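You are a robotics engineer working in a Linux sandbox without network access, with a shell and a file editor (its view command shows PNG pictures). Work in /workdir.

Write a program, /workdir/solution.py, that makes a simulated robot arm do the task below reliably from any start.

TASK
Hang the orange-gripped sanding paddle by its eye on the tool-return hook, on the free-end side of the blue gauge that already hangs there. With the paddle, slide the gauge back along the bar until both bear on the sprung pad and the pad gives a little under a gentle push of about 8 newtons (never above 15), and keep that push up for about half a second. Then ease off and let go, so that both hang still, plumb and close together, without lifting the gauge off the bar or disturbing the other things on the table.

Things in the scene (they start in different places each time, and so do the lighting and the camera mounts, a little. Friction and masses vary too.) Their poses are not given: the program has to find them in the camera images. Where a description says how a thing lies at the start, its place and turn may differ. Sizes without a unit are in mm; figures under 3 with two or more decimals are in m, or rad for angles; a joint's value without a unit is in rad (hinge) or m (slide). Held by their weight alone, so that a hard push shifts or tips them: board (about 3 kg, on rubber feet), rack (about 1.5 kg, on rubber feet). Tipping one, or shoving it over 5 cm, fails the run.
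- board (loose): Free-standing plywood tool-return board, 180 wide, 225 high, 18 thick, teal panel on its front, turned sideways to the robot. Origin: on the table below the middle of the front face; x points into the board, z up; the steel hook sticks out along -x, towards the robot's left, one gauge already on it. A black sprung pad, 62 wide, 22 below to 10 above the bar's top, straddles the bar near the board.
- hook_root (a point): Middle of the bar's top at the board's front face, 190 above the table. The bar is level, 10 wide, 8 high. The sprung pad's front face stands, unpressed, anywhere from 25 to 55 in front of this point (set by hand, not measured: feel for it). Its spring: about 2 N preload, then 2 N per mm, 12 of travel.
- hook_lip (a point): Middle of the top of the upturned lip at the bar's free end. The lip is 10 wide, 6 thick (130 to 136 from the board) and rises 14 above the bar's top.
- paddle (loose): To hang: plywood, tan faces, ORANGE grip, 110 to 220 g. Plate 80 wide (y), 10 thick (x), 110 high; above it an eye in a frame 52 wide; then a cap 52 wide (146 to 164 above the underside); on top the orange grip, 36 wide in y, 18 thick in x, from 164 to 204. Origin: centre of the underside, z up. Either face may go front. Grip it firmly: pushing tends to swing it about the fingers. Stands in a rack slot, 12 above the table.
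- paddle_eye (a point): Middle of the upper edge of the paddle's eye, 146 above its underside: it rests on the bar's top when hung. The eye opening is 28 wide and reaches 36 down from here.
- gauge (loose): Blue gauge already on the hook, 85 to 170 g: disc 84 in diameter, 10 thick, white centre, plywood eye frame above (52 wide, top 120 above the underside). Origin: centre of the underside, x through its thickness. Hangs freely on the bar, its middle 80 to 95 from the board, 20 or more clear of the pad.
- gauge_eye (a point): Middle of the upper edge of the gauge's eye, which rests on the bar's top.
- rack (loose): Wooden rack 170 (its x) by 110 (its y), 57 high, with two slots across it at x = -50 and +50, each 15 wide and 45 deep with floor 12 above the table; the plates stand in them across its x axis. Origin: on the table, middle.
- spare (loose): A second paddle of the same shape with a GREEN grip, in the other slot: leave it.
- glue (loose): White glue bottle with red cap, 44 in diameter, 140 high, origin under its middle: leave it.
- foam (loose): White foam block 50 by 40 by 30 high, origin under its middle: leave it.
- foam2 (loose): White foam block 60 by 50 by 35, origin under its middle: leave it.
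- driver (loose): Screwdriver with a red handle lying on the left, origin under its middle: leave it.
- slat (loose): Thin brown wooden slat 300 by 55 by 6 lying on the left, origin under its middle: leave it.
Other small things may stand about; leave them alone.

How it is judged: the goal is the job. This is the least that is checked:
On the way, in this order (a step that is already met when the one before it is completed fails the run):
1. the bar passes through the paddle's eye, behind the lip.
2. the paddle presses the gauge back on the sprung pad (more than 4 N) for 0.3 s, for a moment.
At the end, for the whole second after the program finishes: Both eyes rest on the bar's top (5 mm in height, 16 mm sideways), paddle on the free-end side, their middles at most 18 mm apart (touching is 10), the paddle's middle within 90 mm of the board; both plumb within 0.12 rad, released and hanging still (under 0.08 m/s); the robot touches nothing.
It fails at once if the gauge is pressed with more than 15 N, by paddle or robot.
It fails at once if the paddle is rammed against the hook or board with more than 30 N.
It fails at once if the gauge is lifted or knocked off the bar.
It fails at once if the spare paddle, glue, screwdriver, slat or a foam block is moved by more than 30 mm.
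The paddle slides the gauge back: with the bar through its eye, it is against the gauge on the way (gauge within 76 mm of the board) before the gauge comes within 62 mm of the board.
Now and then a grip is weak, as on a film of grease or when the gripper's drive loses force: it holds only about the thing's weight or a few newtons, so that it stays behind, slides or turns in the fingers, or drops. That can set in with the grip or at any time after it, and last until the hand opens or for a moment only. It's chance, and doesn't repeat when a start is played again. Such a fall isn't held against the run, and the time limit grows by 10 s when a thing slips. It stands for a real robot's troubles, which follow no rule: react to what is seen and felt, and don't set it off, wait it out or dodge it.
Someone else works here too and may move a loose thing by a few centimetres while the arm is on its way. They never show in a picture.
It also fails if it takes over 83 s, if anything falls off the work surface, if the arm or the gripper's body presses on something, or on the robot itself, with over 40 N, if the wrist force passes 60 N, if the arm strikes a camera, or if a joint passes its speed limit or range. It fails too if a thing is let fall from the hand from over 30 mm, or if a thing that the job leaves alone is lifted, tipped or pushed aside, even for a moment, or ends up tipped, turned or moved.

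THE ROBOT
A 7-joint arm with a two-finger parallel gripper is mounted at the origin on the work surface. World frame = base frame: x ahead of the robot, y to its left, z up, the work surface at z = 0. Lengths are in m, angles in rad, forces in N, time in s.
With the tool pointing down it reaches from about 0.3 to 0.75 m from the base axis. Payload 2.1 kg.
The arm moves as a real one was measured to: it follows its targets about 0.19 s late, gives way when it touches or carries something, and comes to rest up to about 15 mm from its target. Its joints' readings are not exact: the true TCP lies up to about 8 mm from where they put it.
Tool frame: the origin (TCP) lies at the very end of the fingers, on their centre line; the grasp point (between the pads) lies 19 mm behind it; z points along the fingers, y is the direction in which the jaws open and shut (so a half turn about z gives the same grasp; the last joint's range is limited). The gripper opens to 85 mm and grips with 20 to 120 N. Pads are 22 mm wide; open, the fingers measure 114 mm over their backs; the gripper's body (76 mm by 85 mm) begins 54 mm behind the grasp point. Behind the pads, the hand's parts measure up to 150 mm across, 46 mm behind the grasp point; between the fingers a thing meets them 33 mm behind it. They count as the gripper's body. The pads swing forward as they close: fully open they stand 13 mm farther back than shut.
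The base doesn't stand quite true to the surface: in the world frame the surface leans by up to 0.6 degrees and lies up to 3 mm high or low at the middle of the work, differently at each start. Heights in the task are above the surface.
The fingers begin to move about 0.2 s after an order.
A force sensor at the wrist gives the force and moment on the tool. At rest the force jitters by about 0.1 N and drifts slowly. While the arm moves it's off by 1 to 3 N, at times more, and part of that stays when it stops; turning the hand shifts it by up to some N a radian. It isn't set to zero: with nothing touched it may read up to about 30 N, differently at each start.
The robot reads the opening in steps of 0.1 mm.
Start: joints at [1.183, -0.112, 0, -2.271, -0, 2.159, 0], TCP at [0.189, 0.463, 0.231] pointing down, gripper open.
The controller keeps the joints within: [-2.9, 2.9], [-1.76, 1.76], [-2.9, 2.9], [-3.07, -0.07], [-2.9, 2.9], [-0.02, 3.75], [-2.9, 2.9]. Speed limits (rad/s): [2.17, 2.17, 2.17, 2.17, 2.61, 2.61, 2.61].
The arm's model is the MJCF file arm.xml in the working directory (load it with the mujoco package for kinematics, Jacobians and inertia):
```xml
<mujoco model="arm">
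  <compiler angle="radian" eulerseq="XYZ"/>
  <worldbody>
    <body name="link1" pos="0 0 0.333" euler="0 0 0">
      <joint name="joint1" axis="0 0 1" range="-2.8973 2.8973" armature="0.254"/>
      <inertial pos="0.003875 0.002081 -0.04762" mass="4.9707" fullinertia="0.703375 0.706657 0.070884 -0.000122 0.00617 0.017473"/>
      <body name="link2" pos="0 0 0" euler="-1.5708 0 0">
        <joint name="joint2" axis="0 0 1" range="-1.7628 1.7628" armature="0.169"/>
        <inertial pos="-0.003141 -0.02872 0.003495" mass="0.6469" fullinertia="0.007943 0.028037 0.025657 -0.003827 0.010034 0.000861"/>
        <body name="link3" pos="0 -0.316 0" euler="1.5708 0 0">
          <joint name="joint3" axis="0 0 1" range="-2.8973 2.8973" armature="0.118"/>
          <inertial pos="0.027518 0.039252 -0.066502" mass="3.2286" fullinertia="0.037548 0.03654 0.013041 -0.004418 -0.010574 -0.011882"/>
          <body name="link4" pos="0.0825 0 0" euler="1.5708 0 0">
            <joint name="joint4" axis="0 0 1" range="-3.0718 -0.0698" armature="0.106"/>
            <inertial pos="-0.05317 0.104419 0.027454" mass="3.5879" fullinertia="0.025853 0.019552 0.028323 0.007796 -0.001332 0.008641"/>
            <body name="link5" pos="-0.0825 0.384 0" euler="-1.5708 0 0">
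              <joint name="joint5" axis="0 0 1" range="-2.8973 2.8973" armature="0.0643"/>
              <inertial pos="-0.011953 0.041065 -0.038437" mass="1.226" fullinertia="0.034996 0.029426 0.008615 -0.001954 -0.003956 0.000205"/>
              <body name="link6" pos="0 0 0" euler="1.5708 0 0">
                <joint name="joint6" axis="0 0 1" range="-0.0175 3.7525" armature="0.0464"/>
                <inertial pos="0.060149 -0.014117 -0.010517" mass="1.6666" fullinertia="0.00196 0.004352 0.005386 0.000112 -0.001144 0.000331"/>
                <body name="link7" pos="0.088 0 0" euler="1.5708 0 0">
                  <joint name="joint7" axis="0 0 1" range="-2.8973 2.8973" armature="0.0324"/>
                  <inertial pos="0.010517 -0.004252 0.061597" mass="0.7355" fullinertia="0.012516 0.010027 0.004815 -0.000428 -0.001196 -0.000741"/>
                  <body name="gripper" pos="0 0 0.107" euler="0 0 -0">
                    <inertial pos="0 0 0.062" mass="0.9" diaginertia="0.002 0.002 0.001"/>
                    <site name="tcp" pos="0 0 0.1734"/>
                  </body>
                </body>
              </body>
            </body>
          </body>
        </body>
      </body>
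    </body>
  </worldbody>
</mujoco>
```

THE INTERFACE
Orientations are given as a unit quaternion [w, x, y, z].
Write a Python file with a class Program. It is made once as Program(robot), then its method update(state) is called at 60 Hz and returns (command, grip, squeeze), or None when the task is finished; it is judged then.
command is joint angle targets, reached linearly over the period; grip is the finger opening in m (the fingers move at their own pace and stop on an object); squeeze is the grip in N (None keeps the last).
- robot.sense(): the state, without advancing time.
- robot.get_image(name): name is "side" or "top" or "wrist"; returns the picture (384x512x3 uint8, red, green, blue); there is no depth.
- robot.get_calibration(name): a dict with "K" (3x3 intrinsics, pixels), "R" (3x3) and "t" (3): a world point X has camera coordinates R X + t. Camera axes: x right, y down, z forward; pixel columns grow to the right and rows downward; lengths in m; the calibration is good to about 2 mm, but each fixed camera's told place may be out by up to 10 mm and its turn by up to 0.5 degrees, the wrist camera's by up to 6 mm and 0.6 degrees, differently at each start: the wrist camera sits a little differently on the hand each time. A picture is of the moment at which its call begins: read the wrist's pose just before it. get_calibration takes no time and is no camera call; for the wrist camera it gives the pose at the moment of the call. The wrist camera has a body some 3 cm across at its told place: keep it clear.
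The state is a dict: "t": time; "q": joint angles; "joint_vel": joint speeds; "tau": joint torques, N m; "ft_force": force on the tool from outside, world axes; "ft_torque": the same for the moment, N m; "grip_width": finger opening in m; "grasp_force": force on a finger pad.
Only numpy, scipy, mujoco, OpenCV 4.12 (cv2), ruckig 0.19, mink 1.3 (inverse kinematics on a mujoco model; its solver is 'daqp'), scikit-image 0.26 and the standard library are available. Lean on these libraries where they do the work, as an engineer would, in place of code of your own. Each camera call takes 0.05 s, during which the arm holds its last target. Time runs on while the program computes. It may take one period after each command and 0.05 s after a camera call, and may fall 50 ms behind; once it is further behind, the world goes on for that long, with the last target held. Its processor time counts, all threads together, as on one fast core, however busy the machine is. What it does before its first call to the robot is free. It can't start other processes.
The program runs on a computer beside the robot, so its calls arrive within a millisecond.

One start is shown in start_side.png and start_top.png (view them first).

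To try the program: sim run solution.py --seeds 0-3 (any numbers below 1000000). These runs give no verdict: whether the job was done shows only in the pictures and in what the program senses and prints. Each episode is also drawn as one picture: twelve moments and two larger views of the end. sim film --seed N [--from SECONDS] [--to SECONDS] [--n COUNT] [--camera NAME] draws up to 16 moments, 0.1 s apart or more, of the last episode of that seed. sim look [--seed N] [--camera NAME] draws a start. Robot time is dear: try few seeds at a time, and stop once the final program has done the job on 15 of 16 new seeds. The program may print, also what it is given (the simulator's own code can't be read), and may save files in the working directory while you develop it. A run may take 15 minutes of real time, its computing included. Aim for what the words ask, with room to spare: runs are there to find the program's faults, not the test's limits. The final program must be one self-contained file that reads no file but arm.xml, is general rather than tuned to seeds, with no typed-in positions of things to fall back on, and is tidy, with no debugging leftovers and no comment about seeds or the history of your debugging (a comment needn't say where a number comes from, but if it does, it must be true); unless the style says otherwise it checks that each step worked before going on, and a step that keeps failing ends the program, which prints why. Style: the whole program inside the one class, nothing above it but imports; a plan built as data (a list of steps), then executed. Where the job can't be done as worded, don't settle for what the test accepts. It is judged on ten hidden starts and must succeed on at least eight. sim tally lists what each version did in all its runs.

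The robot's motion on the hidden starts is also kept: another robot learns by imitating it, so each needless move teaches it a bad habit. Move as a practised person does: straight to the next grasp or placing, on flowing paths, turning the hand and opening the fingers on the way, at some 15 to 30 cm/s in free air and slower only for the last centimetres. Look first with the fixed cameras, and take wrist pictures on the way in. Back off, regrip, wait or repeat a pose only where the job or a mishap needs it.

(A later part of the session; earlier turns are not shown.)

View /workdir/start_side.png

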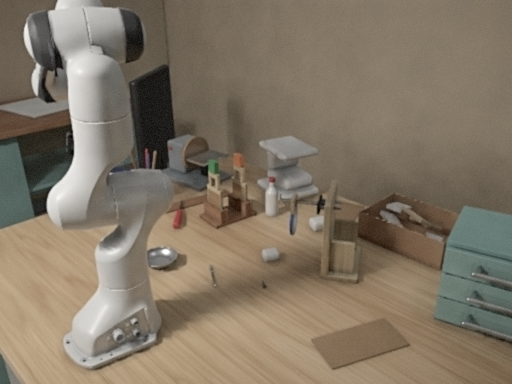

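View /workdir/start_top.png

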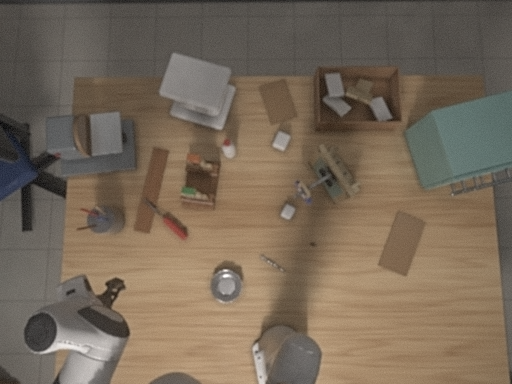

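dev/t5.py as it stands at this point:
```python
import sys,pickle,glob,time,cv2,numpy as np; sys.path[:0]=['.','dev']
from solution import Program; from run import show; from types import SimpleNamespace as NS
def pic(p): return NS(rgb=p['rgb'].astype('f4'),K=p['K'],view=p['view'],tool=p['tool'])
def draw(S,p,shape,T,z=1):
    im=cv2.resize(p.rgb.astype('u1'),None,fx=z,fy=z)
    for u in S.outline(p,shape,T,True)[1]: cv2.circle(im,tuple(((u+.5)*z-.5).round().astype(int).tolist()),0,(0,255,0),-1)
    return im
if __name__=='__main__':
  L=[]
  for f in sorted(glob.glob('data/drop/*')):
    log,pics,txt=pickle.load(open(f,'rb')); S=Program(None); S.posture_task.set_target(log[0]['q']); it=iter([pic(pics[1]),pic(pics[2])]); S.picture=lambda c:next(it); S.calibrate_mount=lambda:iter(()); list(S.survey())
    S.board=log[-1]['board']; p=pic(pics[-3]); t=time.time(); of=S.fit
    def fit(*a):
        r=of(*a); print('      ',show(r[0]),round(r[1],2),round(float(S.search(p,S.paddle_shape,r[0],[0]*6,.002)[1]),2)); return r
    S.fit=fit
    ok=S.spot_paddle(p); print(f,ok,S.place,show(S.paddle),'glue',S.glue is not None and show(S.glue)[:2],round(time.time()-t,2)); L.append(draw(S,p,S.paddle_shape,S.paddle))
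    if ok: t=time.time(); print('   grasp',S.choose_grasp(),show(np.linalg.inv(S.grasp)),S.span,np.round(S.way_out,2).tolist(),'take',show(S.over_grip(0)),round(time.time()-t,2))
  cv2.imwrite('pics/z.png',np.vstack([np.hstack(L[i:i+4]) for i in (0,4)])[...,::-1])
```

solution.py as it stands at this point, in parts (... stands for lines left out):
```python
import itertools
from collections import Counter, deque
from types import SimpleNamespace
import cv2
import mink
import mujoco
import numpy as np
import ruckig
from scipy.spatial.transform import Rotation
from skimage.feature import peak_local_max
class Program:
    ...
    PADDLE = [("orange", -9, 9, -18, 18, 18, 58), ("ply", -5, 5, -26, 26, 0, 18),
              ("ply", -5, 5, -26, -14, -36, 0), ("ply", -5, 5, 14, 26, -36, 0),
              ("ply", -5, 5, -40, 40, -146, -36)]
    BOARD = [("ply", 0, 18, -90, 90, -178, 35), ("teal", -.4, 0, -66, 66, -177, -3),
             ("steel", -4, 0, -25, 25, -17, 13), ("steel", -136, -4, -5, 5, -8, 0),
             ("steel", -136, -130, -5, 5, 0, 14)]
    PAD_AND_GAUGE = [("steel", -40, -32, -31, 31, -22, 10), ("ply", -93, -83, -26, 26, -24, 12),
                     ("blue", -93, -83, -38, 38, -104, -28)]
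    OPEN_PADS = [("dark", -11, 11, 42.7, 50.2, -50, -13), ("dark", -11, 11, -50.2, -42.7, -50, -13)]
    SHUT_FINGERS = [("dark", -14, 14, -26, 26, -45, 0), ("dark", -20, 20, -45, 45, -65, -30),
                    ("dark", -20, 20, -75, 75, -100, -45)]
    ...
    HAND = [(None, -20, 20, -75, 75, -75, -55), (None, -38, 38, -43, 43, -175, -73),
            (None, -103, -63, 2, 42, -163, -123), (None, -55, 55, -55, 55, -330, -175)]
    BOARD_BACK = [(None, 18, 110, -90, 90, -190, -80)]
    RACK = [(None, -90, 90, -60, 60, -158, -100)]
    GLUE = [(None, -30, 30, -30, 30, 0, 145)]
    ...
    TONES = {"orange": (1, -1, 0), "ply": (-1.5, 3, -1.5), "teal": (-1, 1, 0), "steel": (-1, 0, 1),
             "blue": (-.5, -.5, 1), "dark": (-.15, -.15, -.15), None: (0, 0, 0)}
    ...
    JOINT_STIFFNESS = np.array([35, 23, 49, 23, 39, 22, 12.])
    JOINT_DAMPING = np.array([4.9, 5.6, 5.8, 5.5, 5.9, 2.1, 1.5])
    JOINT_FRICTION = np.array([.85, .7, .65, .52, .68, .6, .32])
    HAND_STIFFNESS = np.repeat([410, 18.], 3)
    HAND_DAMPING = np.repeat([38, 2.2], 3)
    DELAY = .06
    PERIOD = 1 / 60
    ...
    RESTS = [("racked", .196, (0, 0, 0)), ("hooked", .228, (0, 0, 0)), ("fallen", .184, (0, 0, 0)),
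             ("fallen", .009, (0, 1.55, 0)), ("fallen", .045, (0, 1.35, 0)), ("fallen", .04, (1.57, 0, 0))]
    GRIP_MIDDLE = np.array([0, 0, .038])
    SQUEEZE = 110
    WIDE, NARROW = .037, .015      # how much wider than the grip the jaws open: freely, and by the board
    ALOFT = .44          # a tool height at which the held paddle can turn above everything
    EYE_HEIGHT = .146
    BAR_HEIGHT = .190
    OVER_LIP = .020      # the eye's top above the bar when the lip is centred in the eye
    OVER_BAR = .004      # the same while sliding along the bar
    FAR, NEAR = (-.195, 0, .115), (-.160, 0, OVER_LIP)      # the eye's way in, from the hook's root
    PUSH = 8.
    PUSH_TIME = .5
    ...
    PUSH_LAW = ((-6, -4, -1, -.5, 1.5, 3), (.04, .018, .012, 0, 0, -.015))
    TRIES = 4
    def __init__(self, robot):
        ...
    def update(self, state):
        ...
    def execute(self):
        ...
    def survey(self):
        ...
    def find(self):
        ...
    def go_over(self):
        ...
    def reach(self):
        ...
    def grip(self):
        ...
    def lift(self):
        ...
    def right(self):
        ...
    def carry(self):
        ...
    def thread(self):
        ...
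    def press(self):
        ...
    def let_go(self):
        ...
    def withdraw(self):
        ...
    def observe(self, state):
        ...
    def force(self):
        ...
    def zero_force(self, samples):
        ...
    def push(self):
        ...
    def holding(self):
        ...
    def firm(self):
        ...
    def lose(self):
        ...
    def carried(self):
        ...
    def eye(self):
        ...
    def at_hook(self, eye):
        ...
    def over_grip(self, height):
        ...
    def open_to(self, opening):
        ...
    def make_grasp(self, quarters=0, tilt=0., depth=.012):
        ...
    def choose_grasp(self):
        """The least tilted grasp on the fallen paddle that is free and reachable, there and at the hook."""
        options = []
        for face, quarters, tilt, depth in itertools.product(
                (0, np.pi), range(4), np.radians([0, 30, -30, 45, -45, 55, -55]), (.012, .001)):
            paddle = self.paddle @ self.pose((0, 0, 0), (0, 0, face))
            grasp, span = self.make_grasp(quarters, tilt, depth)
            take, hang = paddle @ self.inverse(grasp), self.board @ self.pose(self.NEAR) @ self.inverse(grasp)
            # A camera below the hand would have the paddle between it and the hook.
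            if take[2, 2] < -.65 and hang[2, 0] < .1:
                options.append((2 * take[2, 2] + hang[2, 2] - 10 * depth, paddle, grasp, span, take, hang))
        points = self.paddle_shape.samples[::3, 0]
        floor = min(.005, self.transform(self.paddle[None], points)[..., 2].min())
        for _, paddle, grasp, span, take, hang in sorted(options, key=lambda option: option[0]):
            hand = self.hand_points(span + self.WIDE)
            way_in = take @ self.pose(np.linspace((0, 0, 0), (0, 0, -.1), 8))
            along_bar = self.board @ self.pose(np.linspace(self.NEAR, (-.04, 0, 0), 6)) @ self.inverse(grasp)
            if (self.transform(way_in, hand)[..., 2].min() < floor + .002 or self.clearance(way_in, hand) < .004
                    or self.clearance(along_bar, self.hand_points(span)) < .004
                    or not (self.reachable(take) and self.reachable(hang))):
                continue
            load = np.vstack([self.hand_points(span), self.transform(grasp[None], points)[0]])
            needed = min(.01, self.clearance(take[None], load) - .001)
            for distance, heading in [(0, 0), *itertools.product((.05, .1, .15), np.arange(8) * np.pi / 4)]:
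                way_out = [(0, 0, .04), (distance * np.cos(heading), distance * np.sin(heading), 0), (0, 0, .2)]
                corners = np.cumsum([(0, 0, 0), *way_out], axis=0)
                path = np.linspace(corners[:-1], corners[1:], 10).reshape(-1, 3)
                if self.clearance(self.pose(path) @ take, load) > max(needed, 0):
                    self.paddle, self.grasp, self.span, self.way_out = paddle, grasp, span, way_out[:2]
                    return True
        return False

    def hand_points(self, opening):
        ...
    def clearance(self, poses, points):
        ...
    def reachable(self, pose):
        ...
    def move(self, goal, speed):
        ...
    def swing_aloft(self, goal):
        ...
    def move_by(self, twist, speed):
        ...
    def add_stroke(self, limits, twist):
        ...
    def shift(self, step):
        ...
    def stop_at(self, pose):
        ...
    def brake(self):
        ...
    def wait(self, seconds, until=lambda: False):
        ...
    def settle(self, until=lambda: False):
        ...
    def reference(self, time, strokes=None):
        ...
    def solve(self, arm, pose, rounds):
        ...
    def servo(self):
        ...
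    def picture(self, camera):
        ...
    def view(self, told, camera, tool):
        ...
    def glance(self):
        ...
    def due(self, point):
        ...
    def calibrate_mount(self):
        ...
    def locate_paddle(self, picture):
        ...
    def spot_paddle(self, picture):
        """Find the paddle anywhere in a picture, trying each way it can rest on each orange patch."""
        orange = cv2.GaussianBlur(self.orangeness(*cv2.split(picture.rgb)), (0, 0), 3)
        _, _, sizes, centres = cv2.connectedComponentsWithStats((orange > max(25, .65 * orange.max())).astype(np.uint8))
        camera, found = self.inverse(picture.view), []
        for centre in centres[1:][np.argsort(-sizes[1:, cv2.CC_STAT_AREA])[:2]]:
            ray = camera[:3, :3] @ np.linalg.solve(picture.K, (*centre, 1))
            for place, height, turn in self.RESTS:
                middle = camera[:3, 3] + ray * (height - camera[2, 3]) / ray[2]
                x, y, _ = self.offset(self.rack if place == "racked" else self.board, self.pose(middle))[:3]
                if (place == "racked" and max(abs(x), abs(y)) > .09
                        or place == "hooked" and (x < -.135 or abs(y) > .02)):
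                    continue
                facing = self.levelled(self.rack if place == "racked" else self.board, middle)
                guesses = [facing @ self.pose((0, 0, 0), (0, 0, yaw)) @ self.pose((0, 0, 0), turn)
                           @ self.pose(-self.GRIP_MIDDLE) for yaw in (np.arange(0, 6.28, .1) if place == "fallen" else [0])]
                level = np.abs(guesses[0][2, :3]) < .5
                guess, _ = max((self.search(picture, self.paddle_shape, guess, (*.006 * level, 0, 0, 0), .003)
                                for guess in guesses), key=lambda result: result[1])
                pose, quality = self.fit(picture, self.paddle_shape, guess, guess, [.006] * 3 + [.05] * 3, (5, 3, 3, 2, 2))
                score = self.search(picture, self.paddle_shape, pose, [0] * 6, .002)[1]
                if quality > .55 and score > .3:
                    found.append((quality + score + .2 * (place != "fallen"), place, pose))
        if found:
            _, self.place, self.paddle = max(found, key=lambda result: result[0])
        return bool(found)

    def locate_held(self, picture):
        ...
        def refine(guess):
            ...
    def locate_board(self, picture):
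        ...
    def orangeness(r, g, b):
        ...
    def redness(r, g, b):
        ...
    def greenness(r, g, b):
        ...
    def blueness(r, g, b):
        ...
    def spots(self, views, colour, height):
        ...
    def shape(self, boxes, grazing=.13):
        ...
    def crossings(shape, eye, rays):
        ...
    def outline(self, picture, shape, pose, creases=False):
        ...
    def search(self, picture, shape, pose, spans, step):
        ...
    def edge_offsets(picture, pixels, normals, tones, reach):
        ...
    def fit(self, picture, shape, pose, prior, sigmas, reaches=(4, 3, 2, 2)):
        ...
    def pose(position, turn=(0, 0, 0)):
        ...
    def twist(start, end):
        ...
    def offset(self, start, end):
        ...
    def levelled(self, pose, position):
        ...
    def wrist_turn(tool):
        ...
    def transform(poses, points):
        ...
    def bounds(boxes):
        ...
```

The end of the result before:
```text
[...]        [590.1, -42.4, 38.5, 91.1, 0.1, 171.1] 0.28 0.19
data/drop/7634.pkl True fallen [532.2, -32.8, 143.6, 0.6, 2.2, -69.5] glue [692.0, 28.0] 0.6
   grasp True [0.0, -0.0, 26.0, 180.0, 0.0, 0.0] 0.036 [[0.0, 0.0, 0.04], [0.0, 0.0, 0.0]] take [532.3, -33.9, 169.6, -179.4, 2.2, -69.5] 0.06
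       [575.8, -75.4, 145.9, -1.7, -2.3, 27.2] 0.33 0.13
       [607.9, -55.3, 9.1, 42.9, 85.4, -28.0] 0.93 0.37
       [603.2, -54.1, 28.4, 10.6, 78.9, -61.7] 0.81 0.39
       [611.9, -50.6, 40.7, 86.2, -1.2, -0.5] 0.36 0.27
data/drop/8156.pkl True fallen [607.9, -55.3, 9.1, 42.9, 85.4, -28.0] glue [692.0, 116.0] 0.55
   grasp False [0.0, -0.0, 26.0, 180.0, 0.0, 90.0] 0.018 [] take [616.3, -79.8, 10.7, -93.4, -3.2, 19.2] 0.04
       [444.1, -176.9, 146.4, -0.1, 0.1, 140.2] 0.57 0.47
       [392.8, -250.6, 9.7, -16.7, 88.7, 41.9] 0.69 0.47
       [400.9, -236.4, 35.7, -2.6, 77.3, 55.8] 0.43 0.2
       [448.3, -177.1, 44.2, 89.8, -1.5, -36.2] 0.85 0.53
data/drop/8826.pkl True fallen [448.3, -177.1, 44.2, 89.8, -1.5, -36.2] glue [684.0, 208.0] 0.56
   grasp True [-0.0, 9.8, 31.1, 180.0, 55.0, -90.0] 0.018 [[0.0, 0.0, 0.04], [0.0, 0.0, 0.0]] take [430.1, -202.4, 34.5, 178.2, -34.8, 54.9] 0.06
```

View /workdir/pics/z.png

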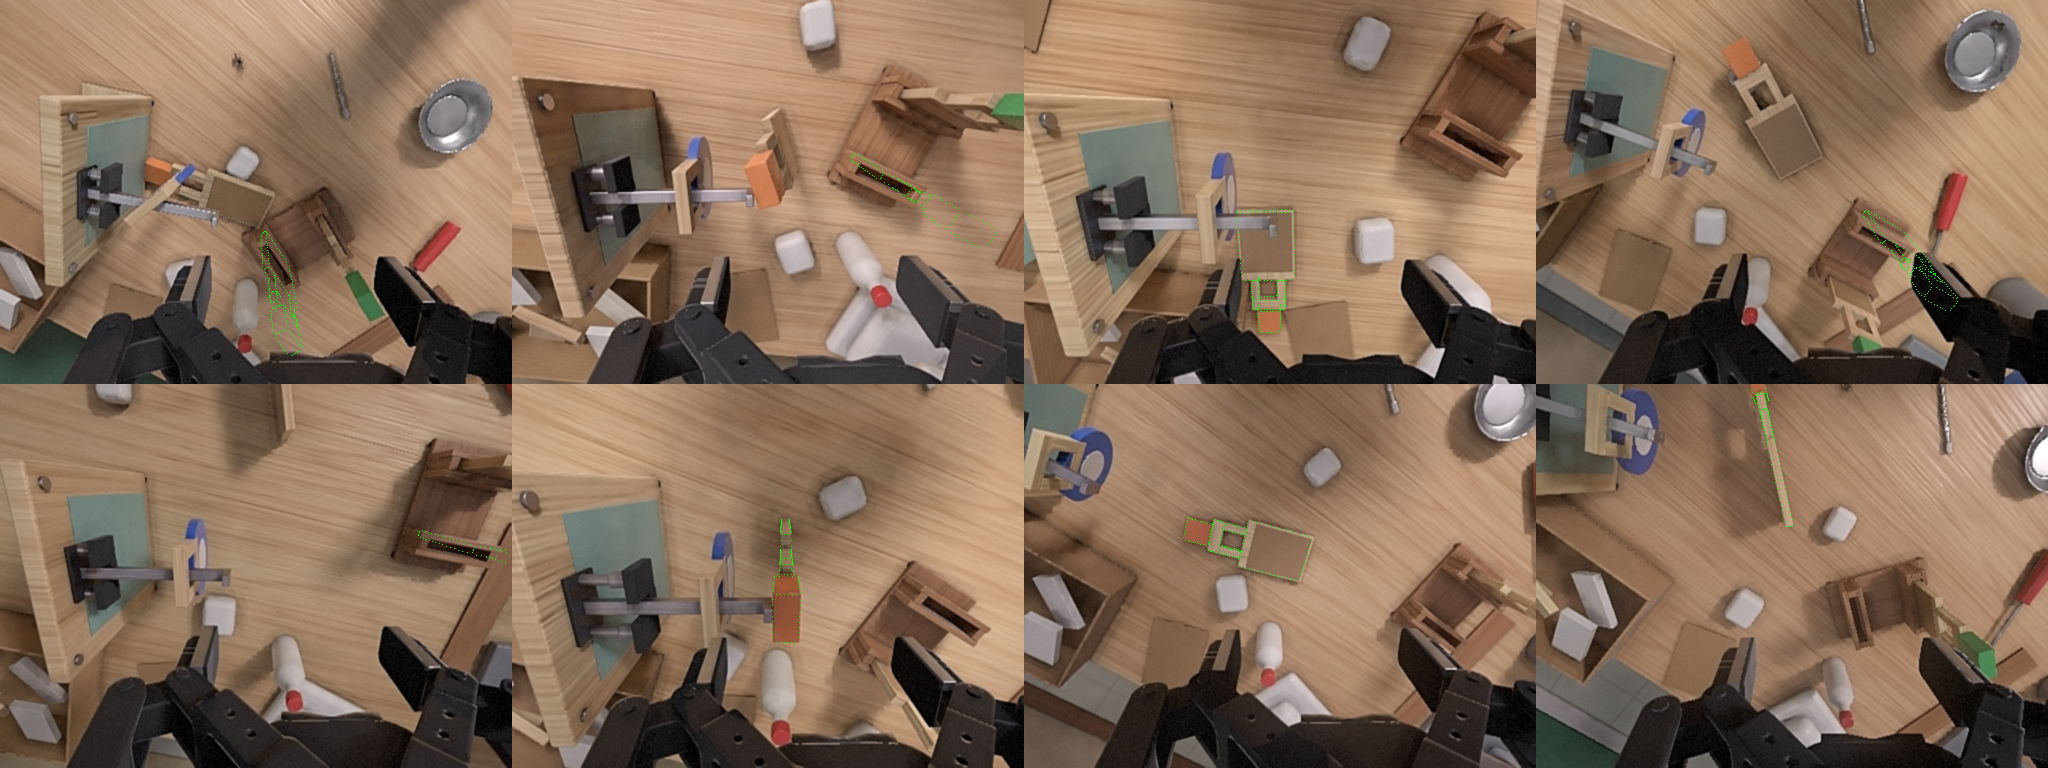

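```bash
cd /workdir; python - <<'E'
s=open('solution.py').read()
def rep(a,b):
    global s
    assert s.count(a)==1,(a,s.count(a)); s=s.replace(a,b)
def between(a,b,new):
    global s
    i=s.index(a); j=s.index(b,i); s=s[:i]+new+s[j:]
between("                guess, _ = max((self.search(picture, self.paddle_shape, guess, (*.006","        if found:",'''                ranked = sorted((self.search(picture, self.paddle_shape, guess, (*.006 * level, 0, 0, 0), .003)
                                 for guess in guesses), key=lambda result: -result[1])
                for guess, _ in ranked[:20]:
                    pose, quality = self.fit(picture, self.paddle_shape, guess, guess,
                                             [.006] * 3 + [.05] * 3, (4, 2, 2, 2))
                    if quality > .62:
                        found.append((quality + .15 * (place != "fallen"), place, pose))
''')
rep("(.012, .001))","(.012, .002, -.002))")
open('solution.py','w').write(s)
s=open('dev/t5.py').read()
s=s.replace("r=of(*a); print(","r=of(*a)\n        if r[1]>.55: print(").replace(",2)); return r",",2))\n        return r")
s=s.replace("    if ok: t=","    oc,orr=S.clearance,S.reachable\n    if '8156' in f or '7331' in f:\n        S.clearance=lambda a,b:(print('c',len(a),round(oc(a,b),3),end='; '),oc(a,b))[1]; S.reachable=lambda p:(print('r',show(p),orr(p),np.round(S.wrist_turn(p),2)),orr(p))[1]\n    if ok: t=")
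open('dev/t5.py','w').write(s)
E
OMP_NUM_THREADS=1 python dev/t5.py
```

```text
data/drop/4010.pkl False racked [548.0, 116.0, 158.0, 0.0, 0.0, -20.6] glue [640.0, 128.0] 1.01
       [567.6, -9.0, 144.5, 0.6, -4.8, 108.7] 0.57 0.24
       [567.6, -7.5, 145.0, -0.7, -5.7, 115.6] 0.62 0.24
       [567.5, -7.5, 144.9, 0.5, 5.8, -64.0] 0.58 0.26
       [567.7, -9.6, 144.5, -0.8, 4.4, -72.9] 0.58 0.24
data/drop/5329.pkl False racked [580.0, 152.0, 158.0, 0.0, 0.0, -18.4] glue [704.0, 156.0] 0.91
       [774.2, -106.3, 8.9, 2.8, 89.5, 9.9] 0.86 0.36
       [777.0, -106.3, 5.2, 21.9, 87.9, 30.1] 0.82 0.34
       [775.6, -106.3, 7.1, -23.4, 88.7, -16.5] 0.84 0.36
       [776.0, -106.3, 6.5, -29.0, 88.2, -22.6] 0.81 0.36
       [768.7, -106.3, 23.4, 3.2, 77.0, 10.3] 0.69 0.32
       [768.0, -106.3, 24.2, 10.7, 77.0, 19.7] 0.64 0.3
       [759.4, -107.5, 25.0, -4.1, 76.1, 2.5] 0.57 0.27
data/drop/5611.pkl True fallen [774.2, -106.3, 8.9, 2.8, 89.5, 9.9] glue [700.0, 160.0] 0.88
   grasp False [0.0, -0.0, 26.0, 180.0, 0.0, 90.0] 0.018 [] take [800.0, -103.1, 9.2, -90.5, -0.0, 97.1] 0.09
       [452.6, -38.6, 19.8, 23.3, 87.6, -87.4] 0.84 0.23
       [452.2, -36.6, 39.2, 4.5, 79.2, -106.6] 0.9 0.22
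       [452.2, -36.5, 39.4, 3.1, 79.1, -108.1] 0.86 0.22
       [452.3, -36.6, 39.2, 9.1, 79.2, -101.8] 0.9 0.22
data/drop/7331.pkl True fallen [452.2, -36.6, 39.2, 4.5, 79.2, -106.6] glue [688.0, 176.0] 0.84
c 8 0.016; c 6 0.011; r [440.7, -66.9, 35.4, 179.1, -24.2, 69.4] True 1.36
r [495.9, 20.8, 241.1, 180.0, 55.0, -62.0] True -1.12
c 1 0.021; c 30 0.002; c 30 0.0; c 30 0.0; c 30 0.0; c 30 0.015;    grasp True [-9.8, -0.0, 31.1, 180.0, 55.0, 0.0] 0.036 [[0.0, 0.0, 0.04], [-0.04, 0.04, 0.0]] take [440.7, -66.9, 35.4, 179.1, -24.2, 69.4] 0.14
data/drop/7512.pkl False racked [472.0, 344.0, 158.0, 0.0, 0.0, 4.8] glue [700.0, 176.0] 0.0
       [532.2, -32.9, 143.6, 0.6, 2.2, -69.5] 0.86 0.42
       [532.3, -33.0, 143.4, -0.5, -2.1, 110.1] 0.85 0.41
       [532.1, -32.7, 143.7, -0.7, -2.3, 110.9] 0.86 0.42
       [532.3, -33.1, 143.4, 0.5, 2.0, -70.3] 0.85 0.41
       [532.1, -32.6, 143.7, 0.7, 2.4, -68.7] 0.85 0.42
       [532.5, -33.3, 143.3, -0.5, -1.9, 109.2] 0.85 0.41
       [532.0, -32.2, 143.5, -0.7, -2.6, 112.3] 0.82 0.41
       [532.6, -33.4, 143.2, 0.4, 1.8, -71.3] 0.84 0.4
       [531.6, -31.4, 143.7, 0.8, 2.9, -65.6] 0.77 0.41
       [533.2, -35.4, 143.4, -0.3, -1.0, 104.0] 0.75 0.38
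       [533.1, -36.3, 144.2, 0.5, 0.8, -78.0] 0.73 0.37
       [531.2, -30.5, 143.6, -0.8, -3.3, 116.6] 0.77 0.39
       [529.9, -29.0, 145.1, 1.6, 4.0, -58.6] 0.66 0.37
data/drop/7634.pkl True fallen [532.1, -32.7, 143.7, -0.7, -2.3, 110.9] glue [692.0, 28.0] 1.02
   grasp True [0.0, -0.0, 26.0, 180.0, 0.0, 0.0] 0.036 [[0.0, 0.0, 0.04], [0.0, 0.0, 0.0]] take [532.2, -33.8, 169.7, 179.3, -2.3, 110.9] 0.05
       [607.8, -55.0, 9.7, 58.1, 85.1, -12.4] 0.87 0.37
       [607.8, -55.2, 9.2, 34.9, 85.3, -36.5] 0.94 0.43
       [608.0, -55.1, 9.0, 54.9, 85.6, -15.6] 0.94 0.37
       [608.2, -55.1, 8.3, 27.6, 85.4, -44.1] 0.89 0.41
       [603.4, -54.3, 26.9, 11.2, 78.1, -61.0] 0.83 0.38
       [604.2, -54.3, 25.4, 18.5, 78.6, -53.3] 0.77 0.39
       [603.2, -54.3, 26.3, 1.6, 78.3, -72.0] 0.75 0.38
       [604.0, -54.1, 25.9, 21.2, 80.2, -50.3] 0.79 0.41
       [602.4, -53.8, 30.9, -0.3, 78.0, -75.3] 0.66 0.36
data/drop/8156.pkl True fallen [607.8, -55.2, 9.2, 34.9, 85.3, -36.5] glue [692.0, 116.0] 1.15
c 8 0.0; c 8 0.0; c 8 0.0; c 8 0.0; c 8 0.0; c 8 0.0; c 8 0.0; c 8 0.0;    grasp False [0.0, -0.0, 26.0, 180.0, 0.0, 90.0] 0.018 [] take [616.0, -79.8, 10.9, -93.9, -2.7, 18.7] 0.11
       [447.5, -179.5, 147.4, 1.0, -2.2, -29.3] 0.58 0.46
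       [447.5, -175.1, 145.3, 0.3, 0.6, 144.1] 0.57 0.41
       [379.3, -215.6, 9.4, 3.8, 88.3, -0.8] 0.71 0.06
       [405.0, -240.5, 35.9, -1.9, 77.5, 62.2] 0.57 0.21
       [406.8, -241.8, 36.0, -1.2, 77.3, 69.3] 0.56 -0.03
       [412.2, -244.3, 36.1, -2.8, 77.3, 73.4] 0.65 0.03
       [448.3, -177.1, 44.3, 89.8, -1.4, -36.1] 0.86 0.53
       [383.7, -208.5, 40.5, 88.8, -0.3, 86.7] 0.73 0.6
       [448.2, -177.1, 44.3, 89.7, -1.6, -36.3] 0.86 0.53
       [383.5, -203.2, 40.2, 89.0, 0.2, 81.3] 0.8 0.61
       [383.1, -198.4, 40.2, 89.1, 0.3, 75.6] 0.92 0.67
       [384.8, -213.7, 40.6, 89.1, 0.6, 92.4] 0.83 0.34
       [382.6, -194.1, 40.4, 89.0, 0.2, 69.6] 1.0 0.74
       [385.7, -220.9, 40.2, 90.0, 0.6, 115.6] 0.73 0.12
       [383.8, -216.5, 40.6, 89.4, 0.7, 110.7] 0.61 0.36
       [383.4, -189.4, 40.3, 89.3, 0.1, 63.8] 1.0 0.75
       [444.5, -247.1, 40.3, 89.7, -0.2, -152.8] 0.68 0.0
       [402.3, -240.4, 40.7, 89.4, 0.0, 144.5] 0.56 0.23
       [396.2, -232.8, 39.7, 89.2, 0.7, 132.3] 0.61 0.17
       [384.7, -184.6, 40.2, 89.4, 0.0, 58.1] 0.77 0.7
       [448.2, -177.1, 44.4, 89.5, -1.7, -36.4] 0.86 0.53
data/drop/8826.pkl True fallen [383.4, -189.4, 40.3, 89.3, 0.1, 63.8] glue [684.0, 208.0] 0.87
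   grasp False [0.0, -0.0, 26.0, 180.0, 0.0, 90.0] 0.018 [] take [406.7, -200.8, 40.6, -171.3, -89.3, 145.2] 0.07
```

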